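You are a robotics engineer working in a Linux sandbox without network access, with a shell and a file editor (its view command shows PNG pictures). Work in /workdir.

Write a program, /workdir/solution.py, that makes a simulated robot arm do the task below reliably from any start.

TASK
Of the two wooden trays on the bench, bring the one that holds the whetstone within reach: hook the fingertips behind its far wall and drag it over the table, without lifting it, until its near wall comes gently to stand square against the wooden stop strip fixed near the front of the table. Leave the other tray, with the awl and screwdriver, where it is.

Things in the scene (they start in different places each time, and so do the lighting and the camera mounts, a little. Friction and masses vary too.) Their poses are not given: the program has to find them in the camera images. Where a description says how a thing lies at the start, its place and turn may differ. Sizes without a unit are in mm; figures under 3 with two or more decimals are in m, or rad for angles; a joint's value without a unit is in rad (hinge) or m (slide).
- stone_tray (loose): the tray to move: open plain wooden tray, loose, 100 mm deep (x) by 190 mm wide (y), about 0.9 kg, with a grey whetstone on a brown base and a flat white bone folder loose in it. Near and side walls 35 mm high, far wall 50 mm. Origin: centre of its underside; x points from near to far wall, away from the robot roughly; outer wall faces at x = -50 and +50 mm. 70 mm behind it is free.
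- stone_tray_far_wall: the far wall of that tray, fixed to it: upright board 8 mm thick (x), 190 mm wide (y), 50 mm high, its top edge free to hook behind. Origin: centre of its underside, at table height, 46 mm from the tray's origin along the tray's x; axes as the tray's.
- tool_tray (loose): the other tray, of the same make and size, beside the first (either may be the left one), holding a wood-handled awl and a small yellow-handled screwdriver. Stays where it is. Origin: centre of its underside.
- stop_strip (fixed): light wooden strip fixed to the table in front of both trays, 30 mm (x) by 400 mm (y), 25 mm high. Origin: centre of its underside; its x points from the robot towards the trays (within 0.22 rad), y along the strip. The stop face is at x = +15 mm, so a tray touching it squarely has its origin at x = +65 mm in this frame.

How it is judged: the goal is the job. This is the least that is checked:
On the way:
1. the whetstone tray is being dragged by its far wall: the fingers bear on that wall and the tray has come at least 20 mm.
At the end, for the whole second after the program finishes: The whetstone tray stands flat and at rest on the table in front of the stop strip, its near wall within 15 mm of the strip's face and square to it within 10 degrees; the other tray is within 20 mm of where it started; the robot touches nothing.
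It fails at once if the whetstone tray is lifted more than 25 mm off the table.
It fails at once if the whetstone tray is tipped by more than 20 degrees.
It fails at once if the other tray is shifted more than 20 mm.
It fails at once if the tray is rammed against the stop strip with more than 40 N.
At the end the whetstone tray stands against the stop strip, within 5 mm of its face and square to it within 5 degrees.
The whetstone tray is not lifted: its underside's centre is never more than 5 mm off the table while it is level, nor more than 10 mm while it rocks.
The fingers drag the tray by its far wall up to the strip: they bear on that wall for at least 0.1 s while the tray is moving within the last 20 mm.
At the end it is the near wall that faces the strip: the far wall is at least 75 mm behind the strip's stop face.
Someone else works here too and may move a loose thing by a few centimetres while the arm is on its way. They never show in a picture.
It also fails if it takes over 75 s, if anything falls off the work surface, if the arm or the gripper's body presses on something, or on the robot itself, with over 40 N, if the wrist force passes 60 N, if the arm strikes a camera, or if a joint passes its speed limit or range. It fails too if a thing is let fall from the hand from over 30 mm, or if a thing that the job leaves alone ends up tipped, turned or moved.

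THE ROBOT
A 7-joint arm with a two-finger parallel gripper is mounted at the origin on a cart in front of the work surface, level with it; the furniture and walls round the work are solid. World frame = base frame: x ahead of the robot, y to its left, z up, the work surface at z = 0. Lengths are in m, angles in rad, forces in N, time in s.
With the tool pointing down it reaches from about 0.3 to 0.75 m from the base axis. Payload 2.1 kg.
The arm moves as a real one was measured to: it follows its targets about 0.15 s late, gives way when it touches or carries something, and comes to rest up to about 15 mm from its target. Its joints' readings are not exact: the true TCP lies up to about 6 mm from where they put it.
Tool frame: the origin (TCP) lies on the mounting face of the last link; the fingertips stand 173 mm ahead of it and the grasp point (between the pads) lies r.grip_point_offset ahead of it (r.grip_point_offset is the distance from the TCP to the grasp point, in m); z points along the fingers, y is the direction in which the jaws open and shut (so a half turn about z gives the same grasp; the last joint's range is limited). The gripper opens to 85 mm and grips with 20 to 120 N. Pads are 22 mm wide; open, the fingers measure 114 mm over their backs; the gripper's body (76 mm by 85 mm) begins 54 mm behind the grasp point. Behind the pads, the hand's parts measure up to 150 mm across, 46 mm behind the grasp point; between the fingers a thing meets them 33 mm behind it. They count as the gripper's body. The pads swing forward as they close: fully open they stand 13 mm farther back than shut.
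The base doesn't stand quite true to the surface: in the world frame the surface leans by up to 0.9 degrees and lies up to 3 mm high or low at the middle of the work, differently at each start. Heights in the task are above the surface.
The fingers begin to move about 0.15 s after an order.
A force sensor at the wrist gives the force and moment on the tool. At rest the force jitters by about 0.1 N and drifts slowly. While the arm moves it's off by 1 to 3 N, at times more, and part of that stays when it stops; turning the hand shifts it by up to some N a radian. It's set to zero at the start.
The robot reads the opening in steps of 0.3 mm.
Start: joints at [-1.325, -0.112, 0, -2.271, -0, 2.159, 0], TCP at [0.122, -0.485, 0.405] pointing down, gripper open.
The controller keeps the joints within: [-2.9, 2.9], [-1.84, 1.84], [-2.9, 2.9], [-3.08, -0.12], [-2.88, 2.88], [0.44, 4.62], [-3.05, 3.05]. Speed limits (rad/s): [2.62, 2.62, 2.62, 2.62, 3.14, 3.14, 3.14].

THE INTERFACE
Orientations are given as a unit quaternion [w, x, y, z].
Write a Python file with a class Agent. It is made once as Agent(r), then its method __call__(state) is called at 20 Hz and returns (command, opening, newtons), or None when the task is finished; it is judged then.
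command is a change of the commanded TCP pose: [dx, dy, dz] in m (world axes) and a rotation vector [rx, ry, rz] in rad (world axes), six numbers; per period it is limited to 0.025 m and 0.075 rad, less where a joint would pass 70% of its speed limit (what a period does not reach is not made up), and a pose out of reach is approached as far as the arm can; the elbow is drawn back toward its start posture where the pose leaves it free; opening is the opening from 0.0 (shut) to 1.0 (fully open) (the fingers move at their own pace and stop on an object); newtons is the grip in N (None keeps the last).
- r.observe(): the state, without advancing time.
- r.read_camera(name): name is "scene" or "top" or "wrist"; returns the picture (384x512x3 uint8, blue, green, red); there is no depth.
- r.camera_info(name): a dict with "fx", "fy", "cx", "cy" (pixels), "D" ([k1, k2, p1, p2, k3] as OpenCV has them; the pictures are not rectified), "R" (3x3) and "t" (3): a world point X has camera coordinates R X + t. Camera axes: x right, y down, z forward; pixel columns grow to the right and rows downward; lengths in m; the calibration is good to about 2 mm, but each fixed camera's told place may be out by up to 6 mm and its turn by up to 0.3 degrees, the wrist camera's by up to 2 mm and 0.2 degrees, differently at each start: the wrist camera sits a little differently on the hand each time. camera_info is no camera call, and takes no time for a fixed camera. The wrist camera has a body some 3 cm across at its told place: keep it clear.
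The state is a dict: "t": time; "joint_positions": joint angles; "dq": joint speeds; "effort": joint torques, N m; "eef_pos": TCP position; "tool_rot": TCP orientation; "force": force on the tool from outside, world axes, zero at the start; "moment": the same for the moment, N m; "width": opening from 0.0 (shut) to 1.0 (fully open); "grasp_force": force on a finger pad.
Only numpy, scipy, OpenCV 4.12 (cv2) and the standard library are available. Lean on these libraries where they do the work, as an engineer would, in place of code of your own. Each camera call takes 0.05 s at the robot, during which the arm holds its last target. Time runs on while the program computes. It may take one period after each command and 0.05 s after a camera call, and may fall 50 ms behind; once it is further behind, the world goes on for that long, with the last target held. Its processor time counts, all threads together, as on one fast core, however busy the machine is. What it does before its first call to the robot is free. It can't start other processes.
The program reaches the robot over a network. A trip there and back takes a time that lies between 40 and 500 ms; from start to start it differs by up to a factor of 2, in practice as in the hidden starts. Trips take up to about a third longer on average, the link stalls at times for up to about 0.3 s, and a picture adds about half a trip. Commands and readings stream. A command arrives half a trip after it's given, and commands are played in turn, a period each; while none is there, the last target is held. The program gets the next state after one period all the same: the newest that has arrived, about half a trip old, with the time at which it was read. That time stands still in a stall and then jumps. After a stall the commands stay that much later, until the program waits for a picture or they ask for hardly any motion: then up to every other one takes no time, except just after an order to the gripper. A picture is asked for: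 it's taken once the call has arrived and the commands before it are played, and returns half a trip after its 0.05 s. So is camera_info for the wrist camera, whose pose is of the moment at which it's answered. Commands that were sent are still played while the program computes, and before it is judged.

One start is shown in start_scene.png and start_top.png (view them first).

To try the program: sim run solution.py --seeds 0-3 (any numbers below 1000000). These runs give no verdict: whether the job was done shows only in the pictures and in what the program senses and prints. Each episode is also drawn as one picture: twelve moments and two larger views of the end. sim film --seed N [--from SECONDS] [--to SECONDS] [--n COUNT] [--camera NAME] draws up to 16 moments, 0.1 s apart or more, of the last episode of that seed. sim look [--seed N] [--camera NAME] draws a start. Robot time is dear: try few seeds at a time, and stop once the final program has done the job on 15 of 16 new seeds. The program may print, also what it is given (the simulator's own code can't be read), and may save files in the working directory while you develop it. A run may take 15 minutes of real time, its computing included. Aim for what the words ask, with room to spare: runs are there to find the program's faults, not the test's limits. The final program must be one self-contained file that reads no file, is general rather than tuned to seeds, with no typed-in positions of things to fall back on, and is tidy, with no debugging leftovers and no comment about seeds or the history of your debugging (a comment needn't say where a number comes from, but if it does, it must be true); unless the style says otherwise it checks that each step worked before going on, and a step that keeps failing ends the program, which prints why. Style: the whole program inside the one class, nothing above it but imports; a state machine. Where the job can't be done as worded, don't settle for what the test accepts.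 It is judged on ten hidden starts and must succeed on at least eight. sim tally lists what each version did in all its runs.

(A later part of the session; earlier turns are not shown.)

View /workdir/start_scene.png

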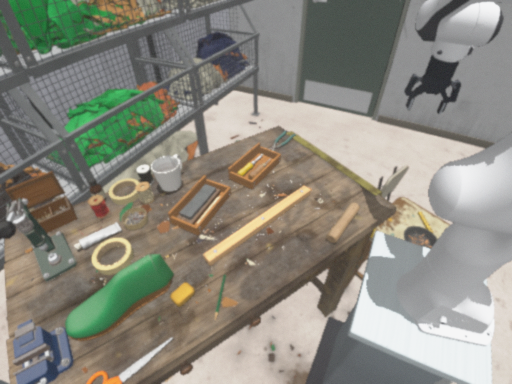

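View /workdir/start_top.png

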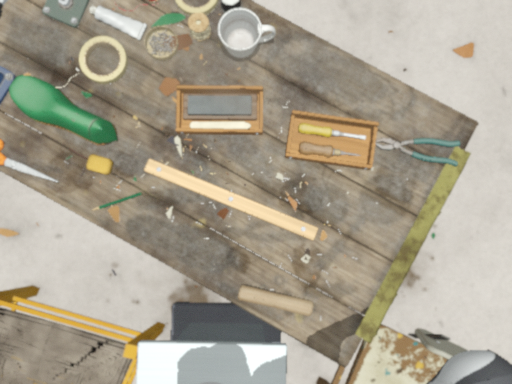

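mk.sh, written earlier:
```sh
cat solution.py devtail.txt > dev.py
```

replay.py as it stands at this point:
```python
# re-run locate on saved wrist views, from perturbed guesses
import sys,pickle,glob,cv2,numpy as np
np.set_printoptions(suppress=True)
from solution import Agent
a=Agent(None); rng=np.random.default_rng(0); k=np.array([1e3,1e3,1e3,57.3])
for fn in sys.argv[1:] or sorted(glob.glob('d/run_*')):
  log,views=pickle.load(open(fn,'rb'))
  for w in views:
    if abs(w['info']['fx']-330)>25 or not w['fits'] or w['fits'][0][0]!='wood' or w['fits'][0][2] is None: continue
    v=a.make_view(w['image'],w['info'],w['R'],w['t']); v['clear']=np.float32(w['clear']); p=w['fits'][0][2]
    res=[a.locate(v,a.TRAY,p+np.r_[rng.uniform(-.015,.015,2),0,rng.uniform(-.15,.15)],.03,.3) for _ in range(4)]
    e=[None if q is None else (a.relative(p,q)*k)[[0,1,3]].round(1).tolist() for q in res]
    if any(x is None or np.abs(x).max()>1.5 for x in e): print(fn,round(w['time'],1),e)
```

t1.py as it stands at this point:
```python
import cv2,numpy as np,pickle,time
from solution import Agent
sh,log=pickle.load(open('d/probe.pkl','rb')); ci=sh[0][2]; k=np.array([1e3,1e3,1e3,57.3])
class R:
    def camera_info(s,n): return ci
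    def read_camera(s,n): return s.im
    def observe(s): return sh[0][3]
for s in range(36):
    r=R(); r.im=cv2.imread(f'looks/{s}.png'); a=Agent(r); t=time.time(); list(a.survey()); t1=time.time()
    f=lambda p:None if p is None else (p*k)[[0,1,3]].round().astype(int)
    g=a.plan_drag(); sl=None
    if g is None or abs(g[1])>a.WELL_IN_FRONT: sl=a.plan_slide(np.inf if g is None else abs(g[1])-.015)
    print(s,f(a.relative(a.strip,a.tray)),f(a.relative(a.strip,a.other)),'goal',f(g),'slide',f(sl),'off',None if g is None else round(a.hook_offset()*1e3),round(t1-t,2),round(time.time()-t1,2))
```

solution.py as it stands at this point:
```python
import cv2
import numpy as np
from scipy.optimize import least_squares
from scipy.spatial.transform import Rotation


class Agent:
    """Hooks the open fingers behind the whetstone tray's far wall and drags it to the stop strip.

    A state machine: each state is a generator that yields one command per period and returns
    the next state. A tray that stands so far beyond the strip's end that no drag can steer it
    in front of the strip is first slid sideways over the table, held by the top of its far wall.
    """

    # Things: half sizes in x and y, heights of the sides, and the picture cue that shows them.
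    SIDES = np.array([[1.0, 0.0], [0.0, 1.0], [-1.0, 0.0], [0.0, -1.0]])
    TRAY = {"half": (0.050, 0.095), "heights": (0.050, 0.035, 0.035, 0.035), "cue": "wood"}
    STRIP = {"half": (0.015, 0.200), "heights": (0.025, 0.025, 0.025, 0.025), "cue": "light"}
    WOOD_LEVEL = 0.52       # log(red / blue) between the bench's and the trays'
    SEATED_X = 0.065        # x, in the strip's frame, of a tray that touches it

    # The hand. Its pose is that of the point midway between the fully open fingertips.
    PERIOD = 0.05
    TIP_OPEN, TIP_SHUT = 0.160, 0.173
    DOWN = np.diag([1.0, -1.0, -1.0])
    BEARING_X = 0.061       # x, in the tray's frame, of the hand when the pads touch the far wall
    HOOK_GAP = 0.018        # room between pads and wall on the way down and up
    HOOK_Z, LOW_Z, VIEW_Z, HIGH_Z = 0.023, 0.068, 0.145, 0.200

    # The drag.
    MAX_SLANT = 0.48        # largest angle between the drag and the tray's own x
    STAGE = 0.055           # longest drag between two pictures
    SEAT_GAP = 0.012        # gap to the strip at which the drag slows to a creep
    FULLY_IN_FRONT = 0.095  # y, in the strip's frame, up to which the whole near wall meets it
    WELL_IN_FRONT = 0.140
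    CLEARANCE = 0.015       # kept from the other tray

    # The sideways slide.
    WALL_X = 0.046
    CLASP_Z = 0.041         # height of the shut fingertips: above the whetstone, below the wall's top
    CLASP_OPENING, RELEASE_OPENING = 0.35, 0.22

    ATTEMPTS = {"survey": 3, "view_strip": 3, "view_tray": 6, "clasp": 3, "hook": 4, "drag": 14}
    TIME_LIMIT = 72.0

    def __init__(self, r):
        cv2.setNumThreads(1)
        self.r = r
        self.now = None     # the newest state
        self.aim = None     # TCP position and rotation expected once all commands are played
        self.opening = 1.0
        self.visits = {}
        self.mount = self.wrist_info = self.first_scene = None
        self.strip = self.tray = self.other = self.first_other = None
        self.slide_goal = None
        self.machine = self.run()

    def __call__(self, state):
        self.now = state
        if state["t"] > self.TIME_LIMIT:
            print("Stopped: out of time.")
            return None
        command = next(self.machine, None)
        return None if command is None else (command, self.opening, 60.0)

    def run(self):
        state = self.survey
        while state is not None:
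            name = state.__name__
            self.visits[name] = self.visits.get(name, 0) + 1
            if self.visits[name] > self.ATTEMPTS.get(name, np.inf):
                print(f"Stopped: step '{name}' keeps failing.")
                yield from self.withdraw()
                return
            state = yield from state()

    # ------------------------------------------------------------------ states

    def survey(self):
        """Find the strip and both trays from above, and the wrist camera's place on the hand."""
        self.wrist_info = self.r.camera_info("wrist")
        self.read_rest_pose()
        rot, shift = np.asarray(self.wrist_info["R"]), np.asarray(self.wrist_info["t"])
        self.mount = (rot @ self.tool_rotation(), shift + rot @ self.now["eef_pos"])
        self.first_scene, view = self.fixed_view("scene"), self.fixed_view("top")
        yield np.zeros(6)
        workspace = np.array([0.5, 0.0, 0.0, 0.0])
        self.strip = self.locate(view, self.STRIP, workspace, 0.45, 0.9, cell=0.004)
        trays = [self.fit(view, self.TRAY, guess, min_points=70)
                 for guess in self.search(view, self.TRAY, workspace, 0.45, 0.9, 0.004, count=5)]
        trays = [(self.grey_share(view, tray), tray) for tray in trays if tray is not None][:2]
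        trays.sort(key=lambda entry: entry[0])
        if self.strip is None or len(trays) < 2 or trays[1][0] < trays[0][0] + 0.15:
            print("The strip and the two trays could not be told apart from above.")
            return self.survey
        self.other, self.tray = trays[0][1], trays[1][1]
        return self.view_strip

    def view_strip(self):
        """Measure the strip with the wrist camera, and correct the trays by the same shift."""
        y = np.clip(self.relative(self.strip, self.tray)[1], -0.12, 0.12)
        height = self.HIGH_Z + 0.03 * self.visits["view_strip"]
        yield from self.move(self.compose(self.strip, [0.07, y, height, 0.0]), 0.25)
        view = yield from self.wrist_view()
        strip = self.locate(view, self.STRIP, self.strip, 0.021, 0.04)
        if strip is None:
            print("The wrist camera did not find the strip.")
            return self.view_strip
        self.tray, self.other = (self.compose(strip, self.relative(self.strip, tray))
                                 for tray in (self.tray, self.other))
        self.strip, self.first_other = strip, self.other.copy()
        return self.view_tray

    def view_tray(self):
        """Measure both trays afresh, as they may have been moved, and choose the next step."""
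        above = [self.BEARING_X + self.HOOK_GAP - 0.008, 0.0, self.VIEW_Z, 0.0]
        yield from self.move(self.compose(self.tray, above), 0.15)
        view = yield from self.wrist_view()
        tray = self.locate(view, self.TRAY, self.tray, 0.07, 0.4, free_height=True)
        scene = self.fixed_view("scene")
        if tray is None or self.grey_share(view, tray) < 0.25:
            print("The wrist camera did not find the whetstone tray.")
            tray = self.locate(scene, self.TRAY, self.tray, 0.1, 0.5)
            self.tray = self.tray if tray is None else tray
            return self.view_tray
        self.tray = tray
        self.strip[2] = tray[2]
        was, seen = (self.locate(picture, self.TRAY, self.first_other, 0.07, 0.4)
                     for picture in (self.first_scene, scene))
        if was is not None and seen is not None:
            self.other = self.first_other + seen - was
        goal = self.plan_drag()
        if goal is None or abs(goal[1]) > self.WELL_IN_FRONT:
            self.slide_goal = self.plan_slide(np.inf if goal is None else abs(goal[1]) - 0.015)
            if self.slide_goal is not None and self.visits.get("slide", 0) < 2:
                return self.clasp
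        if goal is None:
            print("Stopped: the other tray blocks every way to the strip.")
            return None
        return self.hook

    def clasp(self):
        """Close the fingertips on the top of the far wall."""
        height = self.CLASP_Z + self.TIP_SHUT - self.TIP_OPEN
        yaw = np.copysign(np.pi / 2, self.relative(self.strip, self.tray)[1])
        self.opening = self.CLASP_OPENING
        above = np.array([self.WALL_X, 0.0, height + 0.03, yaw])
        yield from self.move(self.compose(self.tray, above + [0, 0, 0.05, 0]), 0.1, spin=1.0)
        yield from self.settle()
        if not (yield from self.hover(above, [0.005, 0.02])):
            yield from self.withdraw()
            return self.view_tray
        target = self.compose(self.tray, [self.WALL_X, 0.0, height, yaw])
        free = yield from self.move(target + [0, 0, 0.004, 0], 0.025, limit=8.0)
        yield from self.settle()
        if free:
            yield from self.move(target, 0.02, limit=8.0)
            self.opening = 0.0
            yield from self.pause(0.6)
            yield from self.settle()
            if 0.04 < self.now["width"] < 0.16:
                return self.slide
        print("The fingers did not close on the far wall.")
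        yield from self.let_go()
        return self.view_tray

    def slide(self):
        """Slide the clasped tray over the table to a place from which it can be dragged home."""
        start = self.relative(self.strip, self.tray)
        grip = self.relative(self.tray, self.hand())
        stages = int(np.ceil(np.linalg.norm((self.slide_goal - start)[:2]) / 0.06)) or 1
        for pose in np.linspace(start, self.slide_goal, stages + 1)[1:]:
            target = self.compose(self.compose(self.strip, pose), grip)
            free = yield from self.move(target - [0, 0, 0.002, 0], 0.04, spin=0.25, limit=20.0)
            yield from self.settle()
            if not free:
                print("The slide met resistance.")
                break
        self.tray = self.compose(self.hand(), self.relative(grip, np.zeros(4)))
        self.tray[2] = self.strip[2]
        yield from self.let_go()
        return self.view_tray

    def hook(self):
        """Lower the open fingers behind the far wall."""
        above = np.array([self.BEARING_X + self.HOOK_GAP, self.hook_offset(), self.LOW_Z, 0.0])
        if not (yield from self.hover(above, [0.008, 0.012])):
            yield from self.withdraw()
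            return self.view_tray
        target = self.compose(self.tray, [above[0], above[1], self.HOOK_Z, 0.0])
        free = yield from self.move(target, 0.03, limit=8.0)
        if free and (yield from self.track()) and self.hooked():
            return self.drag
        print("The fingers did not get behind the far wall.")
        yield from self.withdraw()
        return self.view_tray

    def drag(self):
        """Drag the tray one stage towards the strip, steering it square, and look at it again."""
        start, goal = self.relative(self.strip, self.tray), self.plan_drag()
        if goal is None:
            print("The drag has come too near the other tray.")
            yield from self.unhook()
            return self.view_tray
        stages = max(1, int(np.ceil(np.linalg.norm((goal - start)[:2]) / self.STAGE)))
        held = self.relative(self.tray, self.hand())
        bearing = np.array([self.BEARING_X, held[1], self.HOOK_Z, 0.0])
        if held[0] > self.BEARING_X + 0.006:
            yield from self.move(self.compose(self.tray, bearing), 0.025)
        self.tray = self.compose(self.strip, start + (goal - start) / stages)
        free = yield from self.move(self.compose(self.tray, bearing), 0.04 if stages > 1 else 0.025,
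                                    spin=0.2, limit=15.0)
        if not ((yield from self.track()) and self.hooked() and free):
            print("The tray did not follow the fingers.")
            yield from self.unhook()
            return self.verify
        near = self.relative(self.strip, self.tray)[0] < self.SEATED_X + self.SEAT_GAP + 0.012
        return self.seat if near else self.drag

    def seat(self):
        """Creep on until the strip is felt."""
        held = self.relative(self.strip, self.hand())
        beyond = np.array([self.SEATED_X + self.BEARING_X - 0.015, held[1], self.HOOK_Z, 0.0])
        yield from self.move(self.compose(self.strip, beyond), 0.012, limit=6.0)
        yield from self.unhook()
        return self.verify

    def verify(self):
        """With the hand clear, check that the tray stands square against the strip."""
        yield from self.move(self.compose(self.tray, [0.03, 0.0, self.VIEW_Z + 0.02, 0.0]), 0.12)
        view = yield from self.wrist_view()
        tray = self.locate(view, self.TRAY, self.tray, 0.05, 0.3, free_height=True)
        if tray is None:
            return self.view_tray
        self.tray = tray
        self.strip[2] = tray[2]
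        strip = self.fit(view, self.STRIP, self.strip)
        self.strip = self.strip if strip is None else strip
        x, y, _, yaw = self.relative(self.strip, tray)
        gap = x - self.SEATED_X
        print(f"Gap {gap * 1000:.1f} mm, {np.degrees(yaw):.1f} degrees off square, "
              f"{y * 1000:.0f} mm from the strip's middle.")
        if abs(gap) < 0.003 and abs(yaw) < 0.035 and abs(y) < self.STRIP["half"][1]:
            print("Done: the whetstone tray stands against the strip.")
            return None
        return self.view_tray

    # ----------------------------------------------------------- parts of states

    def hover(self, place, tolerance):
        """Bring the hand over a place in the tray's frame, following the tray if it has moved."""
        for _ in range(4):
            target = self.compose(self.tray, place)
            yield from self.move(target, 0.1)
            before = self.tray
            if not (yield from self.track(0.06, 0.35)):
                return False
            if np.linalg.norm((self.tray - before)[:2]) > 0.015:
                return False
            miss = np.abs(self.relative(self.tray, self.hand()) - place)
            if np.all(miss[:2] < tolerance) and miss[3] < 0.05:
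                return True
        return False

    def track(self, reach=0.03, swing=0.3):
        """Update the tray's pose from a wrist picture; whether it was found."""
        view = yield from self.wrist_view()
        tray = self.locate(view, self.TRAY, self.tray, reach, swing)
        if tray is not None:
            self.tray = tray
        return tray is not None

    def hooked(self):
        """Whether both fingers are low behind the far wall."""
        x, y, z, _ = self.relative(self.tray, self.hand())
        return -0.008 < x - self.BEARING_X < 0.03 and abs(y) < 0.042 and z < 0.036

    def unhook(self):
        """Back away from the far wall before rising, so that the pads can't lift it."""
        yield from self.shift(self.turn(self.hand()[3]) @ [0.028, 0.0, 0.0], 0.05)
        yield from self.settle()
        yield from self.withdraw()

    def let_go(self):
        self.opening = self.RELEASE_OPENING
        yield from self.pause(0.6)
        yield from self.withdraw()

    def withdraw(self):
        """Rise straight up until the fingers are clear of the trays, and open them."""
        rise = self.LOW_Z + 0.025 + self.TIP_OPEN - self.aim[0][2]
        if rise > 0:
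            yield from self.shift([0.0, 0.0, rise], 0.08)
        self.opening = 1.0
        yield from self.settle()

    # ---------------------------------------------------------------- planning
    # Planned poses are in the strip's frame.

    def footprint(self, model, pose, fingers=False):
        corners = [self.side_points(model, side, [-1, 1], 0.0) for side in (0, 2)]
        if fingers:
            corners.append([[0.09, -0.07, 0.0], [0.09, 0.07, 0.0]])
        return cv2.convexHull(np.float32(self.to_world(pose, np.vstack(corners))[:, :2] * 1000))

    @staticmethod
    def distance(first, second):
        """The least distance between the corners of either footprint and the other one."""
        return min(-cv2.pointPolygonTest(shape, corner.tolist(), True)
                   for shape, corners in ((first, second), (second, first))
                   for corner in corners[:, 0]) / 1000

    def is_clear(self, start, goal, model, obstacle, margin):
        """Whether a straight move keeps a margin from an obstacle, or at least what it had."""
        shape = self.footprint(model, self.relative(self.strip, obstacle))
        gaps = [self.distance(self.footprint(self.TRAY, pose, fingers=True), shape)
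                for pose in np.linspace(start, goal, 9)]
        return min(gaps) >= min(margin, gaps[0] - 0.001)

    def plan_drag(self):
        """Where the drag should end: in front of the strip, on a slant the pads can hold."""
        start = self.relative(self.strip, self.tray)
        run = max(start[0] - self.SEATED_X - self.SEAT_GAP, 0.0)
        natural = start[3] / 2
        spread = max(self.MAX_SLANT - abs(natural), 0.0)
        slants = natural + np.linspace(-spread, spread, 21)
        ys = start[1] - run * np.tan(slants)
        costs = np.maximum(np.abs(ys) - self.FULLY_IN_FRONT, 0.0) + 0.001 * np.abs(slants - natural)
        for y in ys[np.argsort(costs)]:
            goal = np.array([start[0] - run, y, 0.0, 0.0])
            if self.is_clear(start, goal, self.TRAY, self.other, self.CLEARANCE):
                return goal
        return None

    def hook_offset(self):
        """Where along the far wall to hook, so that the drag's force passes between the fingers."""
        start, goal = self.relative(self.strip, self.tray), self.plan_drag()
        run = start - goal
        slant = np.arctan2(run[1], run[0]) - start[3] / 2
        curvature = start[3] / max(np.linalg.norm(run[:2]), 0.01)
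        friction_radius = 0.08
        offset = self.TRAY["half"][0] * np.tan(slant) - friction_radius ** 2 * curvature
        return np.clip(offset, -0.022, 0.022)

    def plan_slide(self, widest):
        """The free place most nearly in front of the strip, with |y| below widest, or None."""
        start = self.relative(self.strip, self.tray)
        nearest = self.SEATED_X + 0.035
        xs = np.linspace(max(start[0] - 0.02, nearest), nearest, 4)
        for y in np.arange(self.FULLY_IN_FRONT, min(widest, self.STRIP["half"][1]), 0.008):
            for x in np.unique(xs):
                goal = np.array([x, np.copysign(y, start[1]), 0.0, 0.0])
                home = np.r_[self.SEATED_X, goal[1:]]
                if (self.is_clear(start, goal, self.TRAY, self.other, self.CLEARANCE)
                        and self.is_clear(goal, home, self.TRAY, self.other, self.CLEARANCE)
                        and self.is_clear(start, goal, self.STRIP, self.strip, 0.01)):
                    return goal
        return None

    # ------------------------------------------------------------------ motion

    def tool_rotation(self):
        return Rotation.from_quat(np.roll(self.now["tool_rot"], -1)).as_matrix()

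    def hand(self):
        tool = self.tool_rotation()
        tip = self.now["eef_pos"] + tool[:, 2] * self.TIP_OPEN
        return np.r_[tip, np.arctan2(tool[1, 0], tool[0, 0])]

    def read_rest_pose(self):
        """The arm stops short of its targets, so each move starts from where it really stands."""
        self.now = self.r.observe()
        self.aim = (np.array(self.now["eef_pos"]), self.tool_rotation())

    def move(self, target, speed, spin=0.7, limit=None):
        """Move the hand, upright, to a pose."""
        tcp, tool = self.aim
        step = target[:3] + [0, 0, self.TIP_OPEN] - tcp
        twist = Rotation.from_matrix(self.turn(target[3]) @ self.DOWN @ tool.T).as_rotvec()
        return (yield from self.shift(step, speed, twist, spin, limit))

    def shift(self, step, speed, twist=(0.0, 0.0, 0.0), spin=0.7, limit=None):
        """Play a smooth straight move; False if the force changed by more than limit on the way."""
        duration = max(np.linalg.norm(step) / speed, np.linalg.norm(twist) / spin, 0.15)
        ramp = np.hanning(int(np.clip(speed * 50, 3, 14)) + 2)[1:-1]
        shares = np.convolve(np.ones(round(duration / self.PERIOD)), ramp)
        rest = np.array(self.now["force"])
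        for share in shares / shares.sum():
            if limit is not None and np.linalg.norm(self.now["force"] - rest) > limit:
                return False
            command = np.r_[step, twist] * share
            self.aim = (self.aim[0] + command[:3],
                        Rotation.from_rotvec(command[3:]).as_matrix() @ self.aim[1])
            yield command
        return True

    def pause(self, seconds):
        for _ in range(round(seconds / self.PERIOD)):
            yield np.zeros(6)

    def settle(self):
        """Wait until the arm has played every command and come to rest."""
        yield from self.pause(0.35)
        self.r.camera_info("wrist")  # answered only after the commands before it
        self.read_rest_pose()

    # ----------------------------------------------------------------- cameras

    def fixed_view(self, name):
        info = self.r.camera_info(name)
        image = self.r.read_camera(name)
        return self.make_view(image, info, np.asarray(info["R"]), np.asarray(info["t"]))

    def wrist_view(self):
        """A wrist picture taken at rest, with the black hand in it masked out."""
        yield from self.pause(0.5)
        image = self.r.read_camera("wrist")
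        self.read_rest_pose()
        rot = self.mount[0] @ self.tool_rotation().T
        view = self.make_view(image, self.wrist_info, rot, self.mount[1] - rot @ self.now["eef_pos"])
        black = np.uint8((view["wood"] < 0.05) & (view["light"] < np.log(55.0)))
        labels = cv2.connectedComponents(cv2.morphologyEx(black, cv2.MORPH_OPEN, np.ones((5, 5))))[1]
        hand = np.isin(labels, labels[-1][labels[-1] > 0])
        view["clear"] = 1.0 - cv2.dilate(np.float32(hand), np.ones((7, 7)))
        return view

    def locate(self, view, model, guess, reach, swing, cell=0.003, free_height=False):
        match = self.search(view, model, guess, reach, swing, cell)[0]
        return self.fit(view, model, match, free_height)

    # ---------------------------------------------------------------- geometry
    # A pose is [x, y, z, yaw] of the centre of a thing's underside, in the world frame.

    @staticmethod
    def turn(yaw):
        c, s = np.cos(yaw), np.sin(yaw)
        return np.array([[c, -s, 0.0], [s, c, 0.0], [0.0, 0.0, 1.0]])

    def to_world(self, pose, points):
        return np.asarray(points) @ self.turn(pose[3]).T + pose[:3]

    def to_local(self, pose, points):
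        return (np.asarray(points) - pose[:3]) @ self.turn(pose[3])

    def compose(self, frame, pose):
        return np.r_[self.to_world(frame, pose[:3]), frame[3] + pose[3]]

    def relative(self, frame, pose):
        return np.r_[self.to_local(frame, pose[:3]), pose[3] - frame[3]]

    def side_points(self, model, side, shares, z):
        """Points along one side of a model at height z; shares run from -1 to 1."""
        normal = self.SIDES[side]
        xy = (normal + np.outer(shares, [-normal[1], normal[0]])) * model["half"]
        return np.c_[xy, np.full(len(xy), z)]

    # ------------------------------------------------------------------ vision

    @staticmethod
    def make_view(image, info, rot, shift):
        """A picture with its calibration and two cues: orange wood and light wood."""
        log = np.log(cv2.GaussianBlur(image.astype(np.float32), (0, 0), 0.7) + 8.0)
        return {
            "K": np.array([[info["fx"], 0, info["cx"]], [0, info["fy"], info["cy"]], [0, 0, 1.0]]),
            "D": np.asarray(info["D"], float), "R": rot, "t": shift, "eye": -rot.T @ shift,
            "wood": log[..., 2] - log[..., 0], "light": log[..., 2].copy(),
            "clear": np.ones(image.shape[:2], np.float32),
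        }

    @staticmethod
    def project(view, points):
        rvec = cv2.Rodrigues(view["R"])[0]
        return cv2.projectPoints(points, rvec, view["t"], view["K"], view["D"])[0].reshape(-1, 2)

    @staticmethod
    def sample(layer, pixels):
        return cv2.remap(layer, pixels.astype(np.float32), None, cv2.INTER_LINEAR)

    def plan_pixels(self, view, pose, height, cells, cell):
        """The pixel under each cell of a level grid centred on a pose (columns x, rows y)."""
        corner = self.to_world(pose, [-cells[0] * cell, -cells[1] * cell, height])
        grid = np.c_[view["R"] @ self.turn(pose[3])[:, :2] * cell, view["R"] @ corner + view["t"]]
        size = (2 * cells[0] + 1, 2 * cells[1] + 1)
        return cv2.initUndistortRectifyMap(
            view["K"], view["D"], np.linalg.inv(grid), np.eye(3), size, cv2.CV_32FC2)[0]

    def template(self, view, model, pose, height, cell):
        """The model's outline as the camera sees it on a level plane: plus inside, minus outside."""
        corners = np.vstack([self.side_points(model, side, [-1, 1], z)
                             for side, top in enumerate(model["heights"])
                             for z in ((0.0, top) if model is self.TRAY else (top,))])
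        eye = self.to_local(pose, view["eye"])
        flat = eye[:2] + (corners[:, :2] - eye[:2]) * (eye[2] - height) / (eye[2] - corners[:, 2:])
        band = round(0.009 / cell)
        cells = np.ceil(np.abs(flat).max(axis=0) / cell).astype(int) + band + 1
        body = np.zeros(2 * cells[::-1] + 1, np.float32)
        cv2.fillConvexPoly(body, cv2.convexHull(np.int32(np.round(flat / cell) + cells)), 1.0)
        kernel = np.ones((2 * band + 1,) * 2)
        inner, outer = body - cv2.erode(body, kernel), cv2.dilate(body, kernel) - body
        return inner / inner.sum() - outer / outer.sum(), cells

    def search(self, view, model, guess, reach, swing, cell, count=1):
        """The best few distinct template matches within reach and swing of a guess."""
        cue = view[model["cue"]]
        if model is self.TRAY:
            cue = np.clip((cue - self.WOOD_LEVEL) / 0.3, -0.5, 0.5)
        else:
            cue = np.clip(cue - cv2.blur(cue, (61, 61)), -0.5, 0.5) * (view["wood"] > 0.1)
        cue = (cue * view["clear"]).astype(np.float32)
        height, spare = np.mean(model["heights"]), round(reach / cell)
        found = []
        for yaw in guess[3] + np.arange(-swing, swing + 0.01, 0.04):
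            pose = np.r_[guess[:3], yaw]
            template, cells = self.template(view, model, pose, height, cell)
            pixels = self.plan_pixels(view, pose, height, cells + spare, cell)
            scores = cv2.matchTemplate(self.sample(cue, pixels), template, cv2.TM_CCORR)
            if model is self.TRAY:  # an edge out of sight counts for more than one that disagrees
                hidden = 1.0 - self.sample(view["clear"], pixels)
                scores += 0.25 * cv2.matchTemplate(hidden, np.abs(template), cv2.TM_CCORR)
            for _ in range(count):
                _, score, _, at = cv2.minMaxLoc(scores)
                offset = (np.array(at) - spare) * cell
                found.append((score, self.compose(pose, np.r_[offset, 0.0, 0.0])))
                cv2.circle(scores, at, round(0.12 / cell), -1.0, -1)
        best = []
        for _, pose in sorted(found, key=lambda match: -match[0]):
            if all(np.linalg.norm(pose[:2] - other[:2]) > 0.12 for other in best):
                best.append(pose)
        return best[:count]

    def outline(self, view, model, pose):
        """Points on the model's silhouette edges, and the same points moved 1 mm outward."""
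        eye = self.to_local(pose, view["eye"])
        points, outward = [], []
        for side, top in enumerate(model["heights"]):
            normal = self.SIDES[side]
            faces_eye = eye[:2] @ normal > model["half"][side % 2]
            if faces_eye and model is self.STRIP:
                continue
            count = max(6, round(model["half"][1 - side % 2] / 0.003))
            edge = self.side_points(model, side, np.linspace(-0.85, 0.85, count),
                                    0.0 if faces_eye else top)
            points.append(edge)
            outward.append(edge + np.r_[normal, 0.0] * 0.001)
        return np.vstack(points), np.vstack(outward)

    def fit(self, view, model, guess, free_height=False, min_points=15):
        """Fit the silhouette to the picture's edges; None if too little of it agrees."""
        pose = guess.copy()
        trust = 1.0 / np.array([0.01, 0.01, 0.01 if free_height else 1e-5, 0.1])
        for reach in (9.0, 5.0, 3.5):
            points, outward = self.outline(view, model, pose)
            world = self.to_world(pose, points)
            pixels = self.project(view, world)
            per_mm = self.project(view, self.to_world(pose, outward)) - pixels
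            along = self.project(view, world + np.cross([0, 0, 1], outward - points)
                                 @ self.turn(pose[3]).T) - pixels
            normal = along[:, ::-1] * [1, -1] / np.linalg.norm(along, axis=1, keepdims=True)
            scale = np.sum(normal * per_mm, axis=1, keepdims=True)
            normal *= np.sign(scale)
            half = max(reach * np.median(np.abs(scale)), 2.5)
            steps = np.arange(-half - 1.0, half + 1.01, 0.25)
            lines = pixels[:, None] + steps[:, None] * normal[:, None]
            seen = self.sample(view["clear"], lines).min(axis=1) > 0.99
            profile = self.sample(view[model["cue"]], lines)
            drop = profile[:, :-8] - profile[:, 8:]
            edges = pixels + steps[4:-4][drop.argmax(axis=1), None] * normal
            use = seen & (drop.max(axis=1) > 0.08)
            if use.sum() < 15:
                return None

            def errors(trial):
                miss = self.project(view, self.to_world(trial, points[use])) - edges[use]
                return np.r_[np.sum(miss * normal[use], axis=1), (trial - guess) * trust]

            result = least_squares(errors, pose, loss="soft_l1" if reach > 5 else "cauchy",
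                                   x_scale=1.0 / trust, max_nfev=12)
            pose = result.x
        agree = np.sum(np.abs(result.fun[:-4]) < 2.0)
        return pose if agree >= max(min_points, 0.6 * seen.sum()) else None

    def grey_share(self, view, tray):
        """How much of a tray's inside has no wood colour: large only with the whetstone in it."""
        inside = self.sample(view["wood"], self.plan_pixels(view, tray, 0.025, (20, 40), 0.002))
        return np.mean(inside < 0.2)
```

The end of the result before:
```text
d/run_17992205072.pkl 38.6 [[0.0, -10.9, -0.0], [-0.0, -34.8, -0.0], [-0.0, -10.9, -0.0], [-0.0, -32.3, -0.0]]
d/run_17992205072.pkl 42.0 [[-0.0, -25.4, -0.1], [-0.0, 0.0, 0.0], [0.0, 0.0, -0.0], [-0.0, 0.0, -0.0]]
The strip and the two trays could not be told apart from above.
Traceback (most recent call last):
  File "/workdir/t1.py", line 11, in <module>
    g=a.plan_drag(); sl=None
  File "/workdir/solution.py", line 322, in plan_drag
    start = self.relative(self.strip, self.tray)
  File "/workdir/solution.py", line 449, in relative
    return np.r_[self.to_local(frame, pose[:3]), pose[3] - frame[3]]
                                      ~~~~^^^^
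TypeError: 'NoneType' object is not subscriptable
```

```bash
cd /workdir; python3 - <<'E'
s=open('solution.py').read()
def rep(a,b):
    global s
    assert s.count(a)==1,(a,s.count(a)); s=s.replace(a,b)
rep("""            if model is self.TRAY:  # an edge out of sight counts for more than one that disagrees
""","""            scores -= 0.02 * distance  # settles ties in favour of the guess
            if view["close"]:  # an edge out of sight counts for more than one that disagrees
""")
rep("""        found = []
""","""        distance = np.float32(np.hypot(*np.mgrid[-spare:spare + 1, -spare:spare + 1]) / spare)
        found = []
""")
rep("""np.ones(image.shape[:2], np.float32),""","""np.ones(image.shape[:2], np.float32), "close": False,""")
rep("""        return view

    def locate""","""        view["close"] = True
        return view

    def locate""")
open('solution.py','w').write(s)
E
sed -i "s/v\['clear'\]=np.float32(w\['clear'\]);/& v['close']=True;/; s/-.015,.015/-.008,.008/" replay.py; python3 replay.py; python3 t1.py
```

```text
d/run_17992205072.pkl 38.6 [[-0.0, -11.0, -0.0], [-0.0, -11.0, -0.0], [0.0, -10.9, -0.0], [-0.0, -10.9, -0.0]]
d/run_17992205072.pkl 42.0 [[-0.0, -24.4, -0.0], [-0.0, -23.4, -0.0], [-0.0, 0.0, 0.0], [0.0, 0.0, -0.0]]
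0 [ 203 -156    9] [114 185  -7] goal [  77 -113    0] slide None off -22 0.37 0.0
1 [149 116  16] [ 217 -132   18] goal [77 93  0] slide None off -15 0.36 0.0
2 [114 112  -3] [ 187 -150  -12] goal [77 95  0] slide None off 22 0.34 0.0
3 [ 177 -155   13] [311  62  18] goal [  77 -129    0] slide None off -22 0.32 0.0
4 [211 -10  15] [109 245  22] goal [ 77 -28   0] slide None off -12 0.3 0.0
5 [115 101  13] [ 200 -121    8] goal [77 94  0] slide None off -22 0.36 0.0
6 [122  31   9] [ 230 -193   19] goal [77 27  0] slide None off -22 0.33 0.0
7 [106 266  27] [177 -41  20] goal [ 77 251   0] slide [100 167   0] off -22 0.29 0.01
8 [224 264  11] [273 -79   3] goal [ 77 188   0] slide [100  95   0] off 12 0.31 0.0
9 [111  81  12] [ 268 -113   11] goal [77 78  0] slide None off -22 0.36 0.0
10 [172 -70  13] [118 170  17] goal [ 77 -81   0] slide None off -15 0.49 0.0
11 [103 135   3] [273 -98   2] goal [ 77 121   0] slide None off 12 0.46 0.0
12 [211  20  18] [132 229  22] goal [77 -1  0] slide None off -15 0.5 0.0
13 [214 113   9] [ 193 -183    0] goal [77 91  0] slide None off -3 0.46 0.0
14 [131  60   3] [ 165 -179    9] goal [77 59  0] slide None off -7 0.49 0.0
15 [101 -30  -1] [ 250 -157    8] goal [ 77 -30   0] slide None off 3 0.48 0.0
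16 [165 -14  24] [105 278  28] goal [ 77 -32   0] slide None off -22 0.53 0.0
17 [219 182  -3] [232 -57   7] goal [ 77 126   0] slide None off 22 0.55 0.0
18 [115 218  25] [241 -68  13] goal [ 77 199   0] slide [100 119   0] off -22 0.56 0.01
19 [118 262  10] [231  44  14] goal [ 77 241   0] slide None off -4 0.5 0.01
20 [125 -68  21] [158 175   7] goal [ 77 -77   0] slide None off -22 0.54 0.0
21 [122 -82  10] [ 99 148   7] goal [ 77 -86   0] slide None off -22 0.53 0.0
22 [152  -7  10] [138 218  -4] goal [ 77 -13   0] slide None off -14 0.58 0.0
23 [ 197 -127   15] [117  95   4] goal [  77 -114    0] slide None off -22 0.53 0.01
24 [161  98  15] [ 235 -160   17] goal [77 88  0] slide None off -19 0.53 0.0
25 [129 -29  11] [133 234  29] goal [ 77 -34   0] slide None off -22 0.51 0.0
26 [133 -19  29] [ 95 238  15] goal [ 77 -34   0] slide None off -22 0.37 0.0
27 [194  76  14] [ 216 -156    2] goal [77 61  0] slide None off -14 0.4 0.0
28 [ 233 -113   13] [160 179  29] goal [ 77 -91   0] slide None off -22 0.5 0.0
29 [ 280 -149   11] [198 111   3] goal [ 77 -97   0] slide None off -22 0.41 0.0
30 [190 -40  24] [133 173  27] goal [ 77 -64   0] slide None off -22 0.52 0.0
31 [198  64  23] [ 260 -239    8] goal [77 40  0] slide None off -21 0.55 0.0
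32 [ 253 -167    4] [184  96 -15] goal [  77 -101    0] slide None off -22 0.52 0.0
33 [117  -3  10] [103 216  12] goal [77 -7  0] slide None off -22 0.58 0.0
34 [ 95 199   0] [190 -27  15] goal [ 77 190   0] slide None off 22 0.52 0.01
35 [159 -32  24] [126 227  36] goal [ 77 -49   0] slide None off -22 0.45 0.0
```

```bash
cd /workdir; python3 - <<'E'
s=open('solution.py').read()
def rep(a,b):
    global s
    assert s.count(a)==1,(a,s.count(a)); s=s.replace(a,b)
def between(a,b,new):
    global s
    i=s.index(a); j=s.index(b,i); s=s[:i]+new+s[j:]
rep("self.slide_goal = None","self.route = None")
between("        goal = self.plan_drag()\n        if goal is None or abs","    def clasp(",'''        goal = self.plan_drag()
        reached = np.inf if goal is None else abs(goal[1])
        if reached > (self.STRIP["half"][1] if "slide" in self.visits else self.WELL_IN_FRONT):
            self.route = self.plan_slide(reached - 0.012)
            if self.route is not None:
                return self.clasp
        if goal is None:
            print("Stopped: the other tray blocks every way to the strip.")
            return None
        return self.hook

''')
between("    def slide(","    def hook(",'''    def slide(self):
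        """Slide the clasped tray over the table to a place from which it can be dragged home."""
        grip = self.relative(self.tray, self.hand())
        for pose in self.route:
            target = self.compose(self.compose(self.strip, pose), grip) - [0, 0, 0.002, 0]
            if np.linalg.norm((target - self.hand())[:2]) < 0.004:
                continue
            free = yield from self.move(target, 0.04, spin=0.25, limit=20.0)
            yield from self.settle()
            if not free:
                print("The slide met resistance.")
                break
        self.tray = self.tray_from_hand(grip)
        yield from self.let_go()
        return self.view_tray

''')
rep("""        above = np.array([self.BEARING_X + self.HOOK_GAP, self.hook_offset(), self.LOW_Z, 0.0])
""","""        offset = self.plan_hook()
        if offset is None:
            print("Stopped: the other tray leaves no room behind the far wall.")
            return None
        above = np.array([self.BEARING_X + self.HOOK_GAP, offset, self.LOW_Z, 0.0])
""")
rep("""        self.tray = self.compose(self.strip, start + (goal - start) / stages)
        free = yield from self.move(self.compose(self.tray, bearing), 0.04 if stages > 1 else 0.025,
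                                    spin=0.2, limit=15.0)
        if not ((yield from self.track()) and""","""        target = self.compose(self.compose(self.strip, start + (goal - start) / stages), bearing)
        free = yield from self.move(target, 0.04 if stages > 1 else 0.025, spin=0.2, limit=15.0)
        if not ((yield from self.track(bearing)) and""")
rep("""            target = self.compose(self.tray, place)
            yield from self.move(target, 0.1)
            before = self.tray
            if not (yield from self.track(0.06, 0.35)):
                return False
            if np.linalg.norm((self.tray - before)[:2]) > 0.015:
                return False
""","""            yield from self.move(self.compose(self.tray, place), 0.1)
            view = yield from self.wrist_view()
            before, tray = self.tray, self.locate(view, self.TRAY, self.tray, 0.06, 0.35)
            if tray is None:
                return False
            self.tray = tray
            if np.linalg.norm((tray - before)[:2]) > 0.015:
                return False
""")
rep('''"""Bring the hand over a place in the tray's frame, following the tray if it has moved."""''','''"""Bring the hand to a place in the tray's frame; False if the tray is lost or was moved."""''')
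between("    def track(","    def hooked(",'''    def track(self, held=None):
        """Update the tray's pose from close up, where its ends may be out of sight."""
        view = yield from self.wrist_view()
        if held is not None:
            self.tray = self.tray_from_hand(held)
        tray = self.fit(view, self.TRAY, self.tray)
        if tray is None:
            tray = self.locate(view, self.TRAY, self.tray, 0.03, 0.35)
        if tray is not None:
            self.tray = tray
        return tray is not None

    def tray_from_hand(self, held):
        """The tray's pose, given the hand's place in the tray's frame."""
        tray = self.compose(self.hand(), self.relative(held, np.zeros(4)))
        tray[2] = self.tray[2]
        return tray

''')
between("    def footprint(","    def plan_drag(",'''    def footprint(self, half, pose):
        """The corners of a rectangle, in mm."""
        corners = np.array([[1, 1, 0], [-1, 1, 0], [-1, -1, 0], [1, -1, 0]]) * np.r_[half, 0.0]
        return np.float32(self.to_world(pose, corners)[:, :2] * 1000)

    def gap(self, half, pose, model, obstacle):
        """The room between a rectangle at a planned pose and a thing; negative if they overlap."""
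        first = self.footprint(half, pose)
        second = self.footprint(model["half"], self.relative(self.strip, obstacle))
        return min(-cv2.pointPolygonTest(shape, corner.tolist(), True)
                   for shape, corners in ((first, second), (second, first))
                   for corner in corners) / 1000

    def is_clear(self, start, goal, model, obstacle):
        """Whether the tray, moved straight, keeps its clearance, or at least what it had."""
        gaps = [self.gap(self.TRAY["half"], pose, model, obstacle)
                for pose in np.linspace(start, goal, 9)]
        return min(gaps) >= min(self.CLEARANCE, gaps[0] - 0.001)

    def free_offsets(self, tray, margin):
        """The places along the far wall at which the fingers come down clear of the other tray."""
        x = self.BEARING_X + self.HOOK_GAP
        return [y for y in np.linspace(-0.024, 0.024, 9)
                if self.gap(self.FINGERS, self.compose(tray, [x, y, 0.0, 0.0]),
                            self.TRAY, self.other) > margin]

''')
rep("self.TRAY, self.other, self.CLEARANCE):\n                return goal\n        return None\n\n    def hook_offset","self.TRAY, self.other):\n                return goal\n        return None\n\n    def plan_hook")
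rep("""        offset = self.TRAY["half"][0] * np.tan(slant) - friction_radius ** 2 * curvature
        return np.clip(offset, -0.022, 0.022)
""","""        ideal = self.TRAY["half"][0] * np.tan(slant) - friction_radius ** 2 * curvature
        offsets = self.free_offsets(start, self.CLEARANCE) or self.free_offsets(start, 0.004)
        return min(offsets, key=lambda y: abs(y - ideal), default=None)
""")
between("    def plan_slide(","    # -----------------------------------------------------------------",'''    def plan_slide(self, widest):
        """Waypoints to the free place most nearly in front of the strip, with |y| below widest."""
        start = self.relative(self.strip, self.tray)
        xs = self.SEATED_X + np.array([0.10, 0.06, 0.035, 0.024])
        xs = xs[xs <= max(start[0], xs[-2])]
        for y in np.arange(self.FULLY_IN_FRONT, min(widest, abs(start[1]) + 0.03), 0.005):
            for x in xs:
                goal = np.array([x, np.copysign(y, start[1]), 0.0, 0.0])
                home = np.r_[self.SEATED_X, goal[1:]]
                if not (self.is_clear(goal, home, self.TRAY, self.other)
                        and self.free_offsets(goal, 0.012)):
                    continue
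                for via in ((start + goal) / 2, np.array([x, start[1], 0.0, 0.0])):
                    if all(self.is_clear(a, b, model, thing)
                           for a, b in ((start, via), (via, goal))
                           for model, thing in ((self.TRAY, self.other), (self.STRIP, self.strip))):
                        return [via, (via + goal) / 2, goal, goal]
        return None

''')
rep("    HOOK_GAP =","    FINGERS = (0.012, 0.057)  # half sizes of what the open fingers take up\n    HOOK_GAP =")
rep('"clasp": 3,','"clasp": 3, "slide": 2,')
open('solution.py','w').write(s)
E
sed -i 's/a.hook_offset()/a.plan_hook()/; s/-.015)/-.012)/; s/f(sl)/sl and [f(x).tolist() for x in sl]/' t1.py; python3 t1.py | awk '!/slide None/ || $1==34 || $1==19'; sh mk.sh; sim run dev.py --seeds 19,26,31
```

```text
7 [106 266  27] [177 -41  20] goal [ 77 251   0] slide [[98, 213, 13], [93, 187, 7], [89, 160, 0], [89, 160, 0]] off -24 0.53 0.15
8 [224 264  11] [273 -79   3] goal [ 77 188   0] slide [[174, 180, 6], [150, 137, 3], [125, 95, 0], [125, 95, 0]] off 12 0.58 0.01
18 [115 218  25] [241 -68  13] goal [ 77 199   0] slide [[107, 157, 12], [104, 126, 6], [100, 95, 0], [100, 95, 0]] off -24 0.47 0.01
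19 [118 262  10] [231  44  14] goal [ 77 241   0] slide [[89, 262, 0], [89, 219, 0], [89, 175, 0], [89, 175, 0]] off -6 0.58 0.08
34 [ 95 199   0] [190 -27  15] goal [ 77 190   0] slide [[92, 185, 0], [91, 177, 0], [89, 170, 0], [89, 170, 0]] off 24 0.54 0.13
seed 19: ran (47.69 s, 0.57 s of it while the program computed)
  peaks (forces smoothed over 0.04 s; joint_speed as a share of its limit): {'wrist_N': 10.07, 'joint_speed': 0.31}
  printed:
    1.5 view_strip tray [119.3, 268.7, -0.0, 9.9] hand [-358.7, -625.1, 244.3, -65.4] oth [234.0, 46.9, -0.0, 14.1] z -0.0 F [ 0.   0.1 -0.1]
    5.7 view_tray tray [119.3, 268.7, -0.0, 9.9] hand [-81.6, -122.1, 230.9, -9.2] oth [234.0, 46.9, -0.0, 14.1] z -0.0 F [-0.2  0.1 -0.3]
    8.6 clasp tray [119.0, 269.8, 0.0, 10.0] hand [75.9, -2.0, 141.3, -0.3] oth [234.2, 46.8, -1.4, 14.1] z 1.4 F [-0.5  0.1 -0.5]
    17.7 slide tray [117.4, 274.9, -0.0, 9.7] hand [46.3, 0.4, 54.2, 90.1] oth [234.2, 46.8, -1.4, 14.1] z 1.4 F [-4.1 -0.7  4.5]
    25.6 view_tray tray [87.1, 179.7, -0.0, -0.1] hand [46.4, -3.2, 83.7, 90.1] oth [234.2, 46.8, -1.4, 14.1] z 1.4 F [-0.5 -0.7 -0.3]
    29.3 hook tray [89.1, 176.7, 0.0, -0.8] hand [71.0, 1.0, 144.6, 2.3] oth [234.2, 47.0, -0.3, 14.7] z 0.3 F [-0.4 -0.1 -0.4]
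    35.1 drag tray [88.3, 177.7, 0.0, -0.5] hand [77.1, 25.4, 24.6, -0.4] oth [234.2, 47.0, -0.3, 14.7] z 0.3 F [-0.4 -0.2 -0.2]
    37.7 seat tray [87.8, 177.2, 0.0, -0.8] hand [59.5, 25.5, 15.6, 0.1] oth [234.2, 47.0, -0.3, 14.7] z 0.3 F [ 1.7  0.4 -1.3]
    44.0 verify tray [87.8, 177.2, 0.0, -0.8] hand [51.0, 27.6, 88.1, 0.9] oth [234.2, 47.0, -0.3, 14.7] z 0.3 F [-0.3  0.1 -0.3]
    Gap -0.5 mm, -0.0 degrees off square, 172 mm from the strip's middle.
    Done: the whetstone tray stands against the strip.
    46.1 end tray [64.5, 171.8, -0.0, -0.0] hand [52.6, 3.9, 165.2, -1.7] oth [233.8, 45.2, 0.3, 14.6] z -0.3 F [-0.2  0.2  0. ]
    /workdir/d/run_17992208904.pkl
seed 26: ran (29.38 s, 0.32 s of it while the program computed)
  peaks (forces smoothed over 0.04 s; joint_speed as a share of its limit): {'wrist_N': 8.99, 'joint_speed': 0.2}
  printed:
    1.5 view_strip tray [134.0, -20.1, -0.0, 28.6] hand [-491.2, -245.3, 244.3, -83.3] oth [95.8, 239.4, -0.0, 15.5] z -0.0 F [-0.1 -0.   0. ]
    5.5 view_tray tray [134.0, -20.1, -0.0, 28.6] hand [-65.9, 48.3, 229.5, -28.6] oth [95.8, 239.4, -0.0, 15.5] z -0.0 F [ 0.   0.3 -0.3]
    8.1 hook tray [134.2, -18.5, 0.0, 28.5] hand [72.8, -4.1, 146.3, -0.5] oth [95.9, 239.2, 2.0, 15.2] z -2.0 F [ 0.2  0.4 -0.4]
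    13.8 drag tray [133.2, -14.3, 0.0, 29.0] hand [77.6, -24.2, 23.6, -0.1] oth [95.9, 239.2, 2.0, 15.2] z -2.0 F [-0.2  0.3 -0.1]
    17.1 drag tray [116.3, -17.0, 0.0, 16.3] hand [58.0, -30.3, 16.5, -0.1] oth [95.9, 239.2, 2.0, 15.2] z -2.0 F [ 1.3 -0.8 -1.4]
    20.2 seat tray [79.4, -23.1, 0.0, 0.3] hand [58.2, -30.7, 22.6, -0.3] oth [95.9, 239.2, 2.0, 15.2] z -2.0 F [ 1.2 -1.  -1.4]
    25.7 verify tray [79.4, -23.1, 0.0, 0.3] hand [61.0, -29.7, 91.1, -1.0] oth [95.9, 239.2, 2.0, 15.2] z -2.0 F [ 0.2  0.1 -0.4]
    Gap 1.2 mm, -0.4 degrees off square, -27 mm from the strip's middle.
    Done: the whetstone tray stands against the strip.
    27.8 end tray [66.2, -26.6, 0.0, -0.4] hand [43.4, 5.6, 164.8, 0.9] oth [95.2, 239.0, 2.5, 15.5] z -2.5 F [ 0.   0.4 -0.3]
    /workdir/d/run_17992208456.pkl
seed 31: ran (74.22 s, 0.72 s of it while the program computed)
  peaks (forces smoothed over 0.04 s; joint_speed as a share of its limit): {'wrist_N': 10.35, 'joint_speed': 0.22}
  printed:
    1.5 view_strip tray [201.2, 66.0, 0.0, 23.0] hand [-567.3, -495.0, 244.3, -81.8] oth [265.6, -241.2, -0.0, 8.7] z 0.0 F [-0.  -0.1 -0. ]
    6.2 view_tray tray [201.2, 66.0, 0.0, 23.0] hand [-121.0, 57.7, 229.8, -22.5] oth [265.6, -241.2, -0.0, 8.7] z 0.0 F [-1.   0.3 -0.2]
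    9.3 hook tray [199.1, 63.5, 0.0, 23.1] hand [76.9, -0.1, 141.0, -1.2] oth [265.6, -241.2, -3.6, 8.7] z 3.6 F [-1.3 -0.   0. ]
    14.9 drag tray [197.2, 66.9, 0.0, 23.1] hand [78.7, -18.8, 23.5, -0.1] oth [265.6, -241.2, -3.6, 8.7] z 3.6 F [-1.5  0.4  0.1]
    18.1 drag tray [165.5, 60.0, 0.0, 16.8] hand [61.4, -18.9, 16.8, 0.2] oth [265.6, -241.2, -3.6, 8.7] z 3.6 F [-0.  -0.4 -1.1]
    20.6 drag tray [120.2, 53.0, 0.0, 8.3] hand [62.1, -19.1, 23.1, 0.1] oth [265.6, -241.2, -3.6, 8.7] z 3.6 F [ 0.1 -0.2 -0.8]
    23.7 seat tray [75.6, 50.1, -0.0, -0.3] hand [62.5, -19.6, 22.5, 0.3] oth [265.6, -241.2, -3.6, 8.7] z 3.6 F [ 0.4 -0.3 -1.3]
    29.0 verify tray [75.6, 50.1, -0.0, -0.3] hand [66.1, -16.9, 85.0, -0.3] oth [265.6, -241.2, -3.6, 8.7] z 3.6 F [-1.1 -0.1 -0.1]
    Gap 5.5 mm, -0.7 degrees off square, 45 mm from the strip's middle.
    31.2 view_tray tray [70.5, 45.4, -0.0, -0.7] hand [35.7, 2.8, 166.8, 0.7] oth [265.6, -241.9, -1.3, 8.7] z 1.3 F [-1.2  0.2 -0.2]
    33.0 hook tray [70.6, 45.6, 0.0, -0.8] hand [62.4, -2.0, 148.7, -0.8] oth [265.6, -241.9, -0.1, 8.7] z 0.1 F [-1.4  0.   0. ]
    38.7 drag tray [69.3, 46.3, 0.0, -0.6] hand [77.7, 13.7, 24.7, -0.1] oth [265.6, -241.9, -0.1, 8.7] z 0.1 F [-1.2  0.5  0.1]
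    40.9 seat tray [69.3, 47.9, 0.0, -0.6] hand [66.6, 15.8, 16.8, 0.7] oth [265.6, -241.9, -0.1, 8.7] z 0.1 F [-0.9  0.2 -0.1]
    46.0 verify tray [69.3, 47.9, 0.0, -0.6] hand [77.0, 20.3, 88.4, 0.7] oth [265.6, -241.9, -0.1, 8.7] z 0.1 F [-1.1  0.4 -0.2]
    Gap 5.6 mm, 0.1 degrees off square, 46 mm from the strip's middle.
    48.1 view_tray tray [70.6, 45.6, 0.0, 0.1] hand [29.0, -0.0, 163.2, -0.1] oth [265.4, -242.0, -1.7, 8.6] z 1.7 F [-1.   0.3 -0.2]
    49.9 hook tray [70.5, 45.8, 0.0, 0.2] hand [64.7, -3.3, 148.2, -1.0] oth [265.4, -242.0, -0.4, 8.6] z 0.4 F [-1.3  0.2 -0.2]
    55.6 drag tray [69.4, 46.9, 0.0, 0.2] hand [78.3, -2.2, 24.4, 0.3] oth [265.4, -242.0, -0.4, 8.6] z 0.4 F [-1.2  0.2  0.1]
    57.8 seat tray [69.1, 46.9, 0.0, 0.1] hand [68.0, 0.1, 16.3, 0.6] oth [265.4, -242.0, -0.4, 8.6] z 0.4 F [-1.   0.1 -0.3]
    62.9 verify tray [69.1, 46.9, 0.0, 0.1] hand [78.2, 2.5, 88.0, -0.2] oth [265.4, -242.0, -0.4, 8.6] z 0.4 F [-1.4 -0.1 -0.1]
    Gap 5.5 mm, 0.2 degrees off square, 45 mm from the strip's middle.
    65.0 view_tray tray [70.5, 45.3, -0.0, 0.2] hand [28.8, -0.2, 163.9, 0.8] oth [265.4, -242.4, -1.4, 8.6] z 1.4 F [-1.2 -0.1 -0.3]
    66.8 hook tray [70.6, 45.5, 0.0, 0.1] hand [63.3, -0.5, 148.1, -0.6] oth [265.4, -242.4, -0.3, 8.6] z 0.3 F [-1.4 -0.  -0.3]
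    72.5 drag tray [69.3, 46.5, 0.0, 0.2] hand [77.8, -0.4, 24.5, -0.1] oth [265.4, -242.4, -0.3, 8.6] z 0.3 F [-1.   0.2 -0.3]
    Stopped: out of time.
    /workdir/d/run_17992209357.pkl
seed 19 drawn, picture: /workdir/pics/film_6_19.png
seed 26 drawn, picture: /workdir/pics/film_6_26.png
seed 31 drawn, picture: /workdir/pics/film_6_31.png
3 run
```

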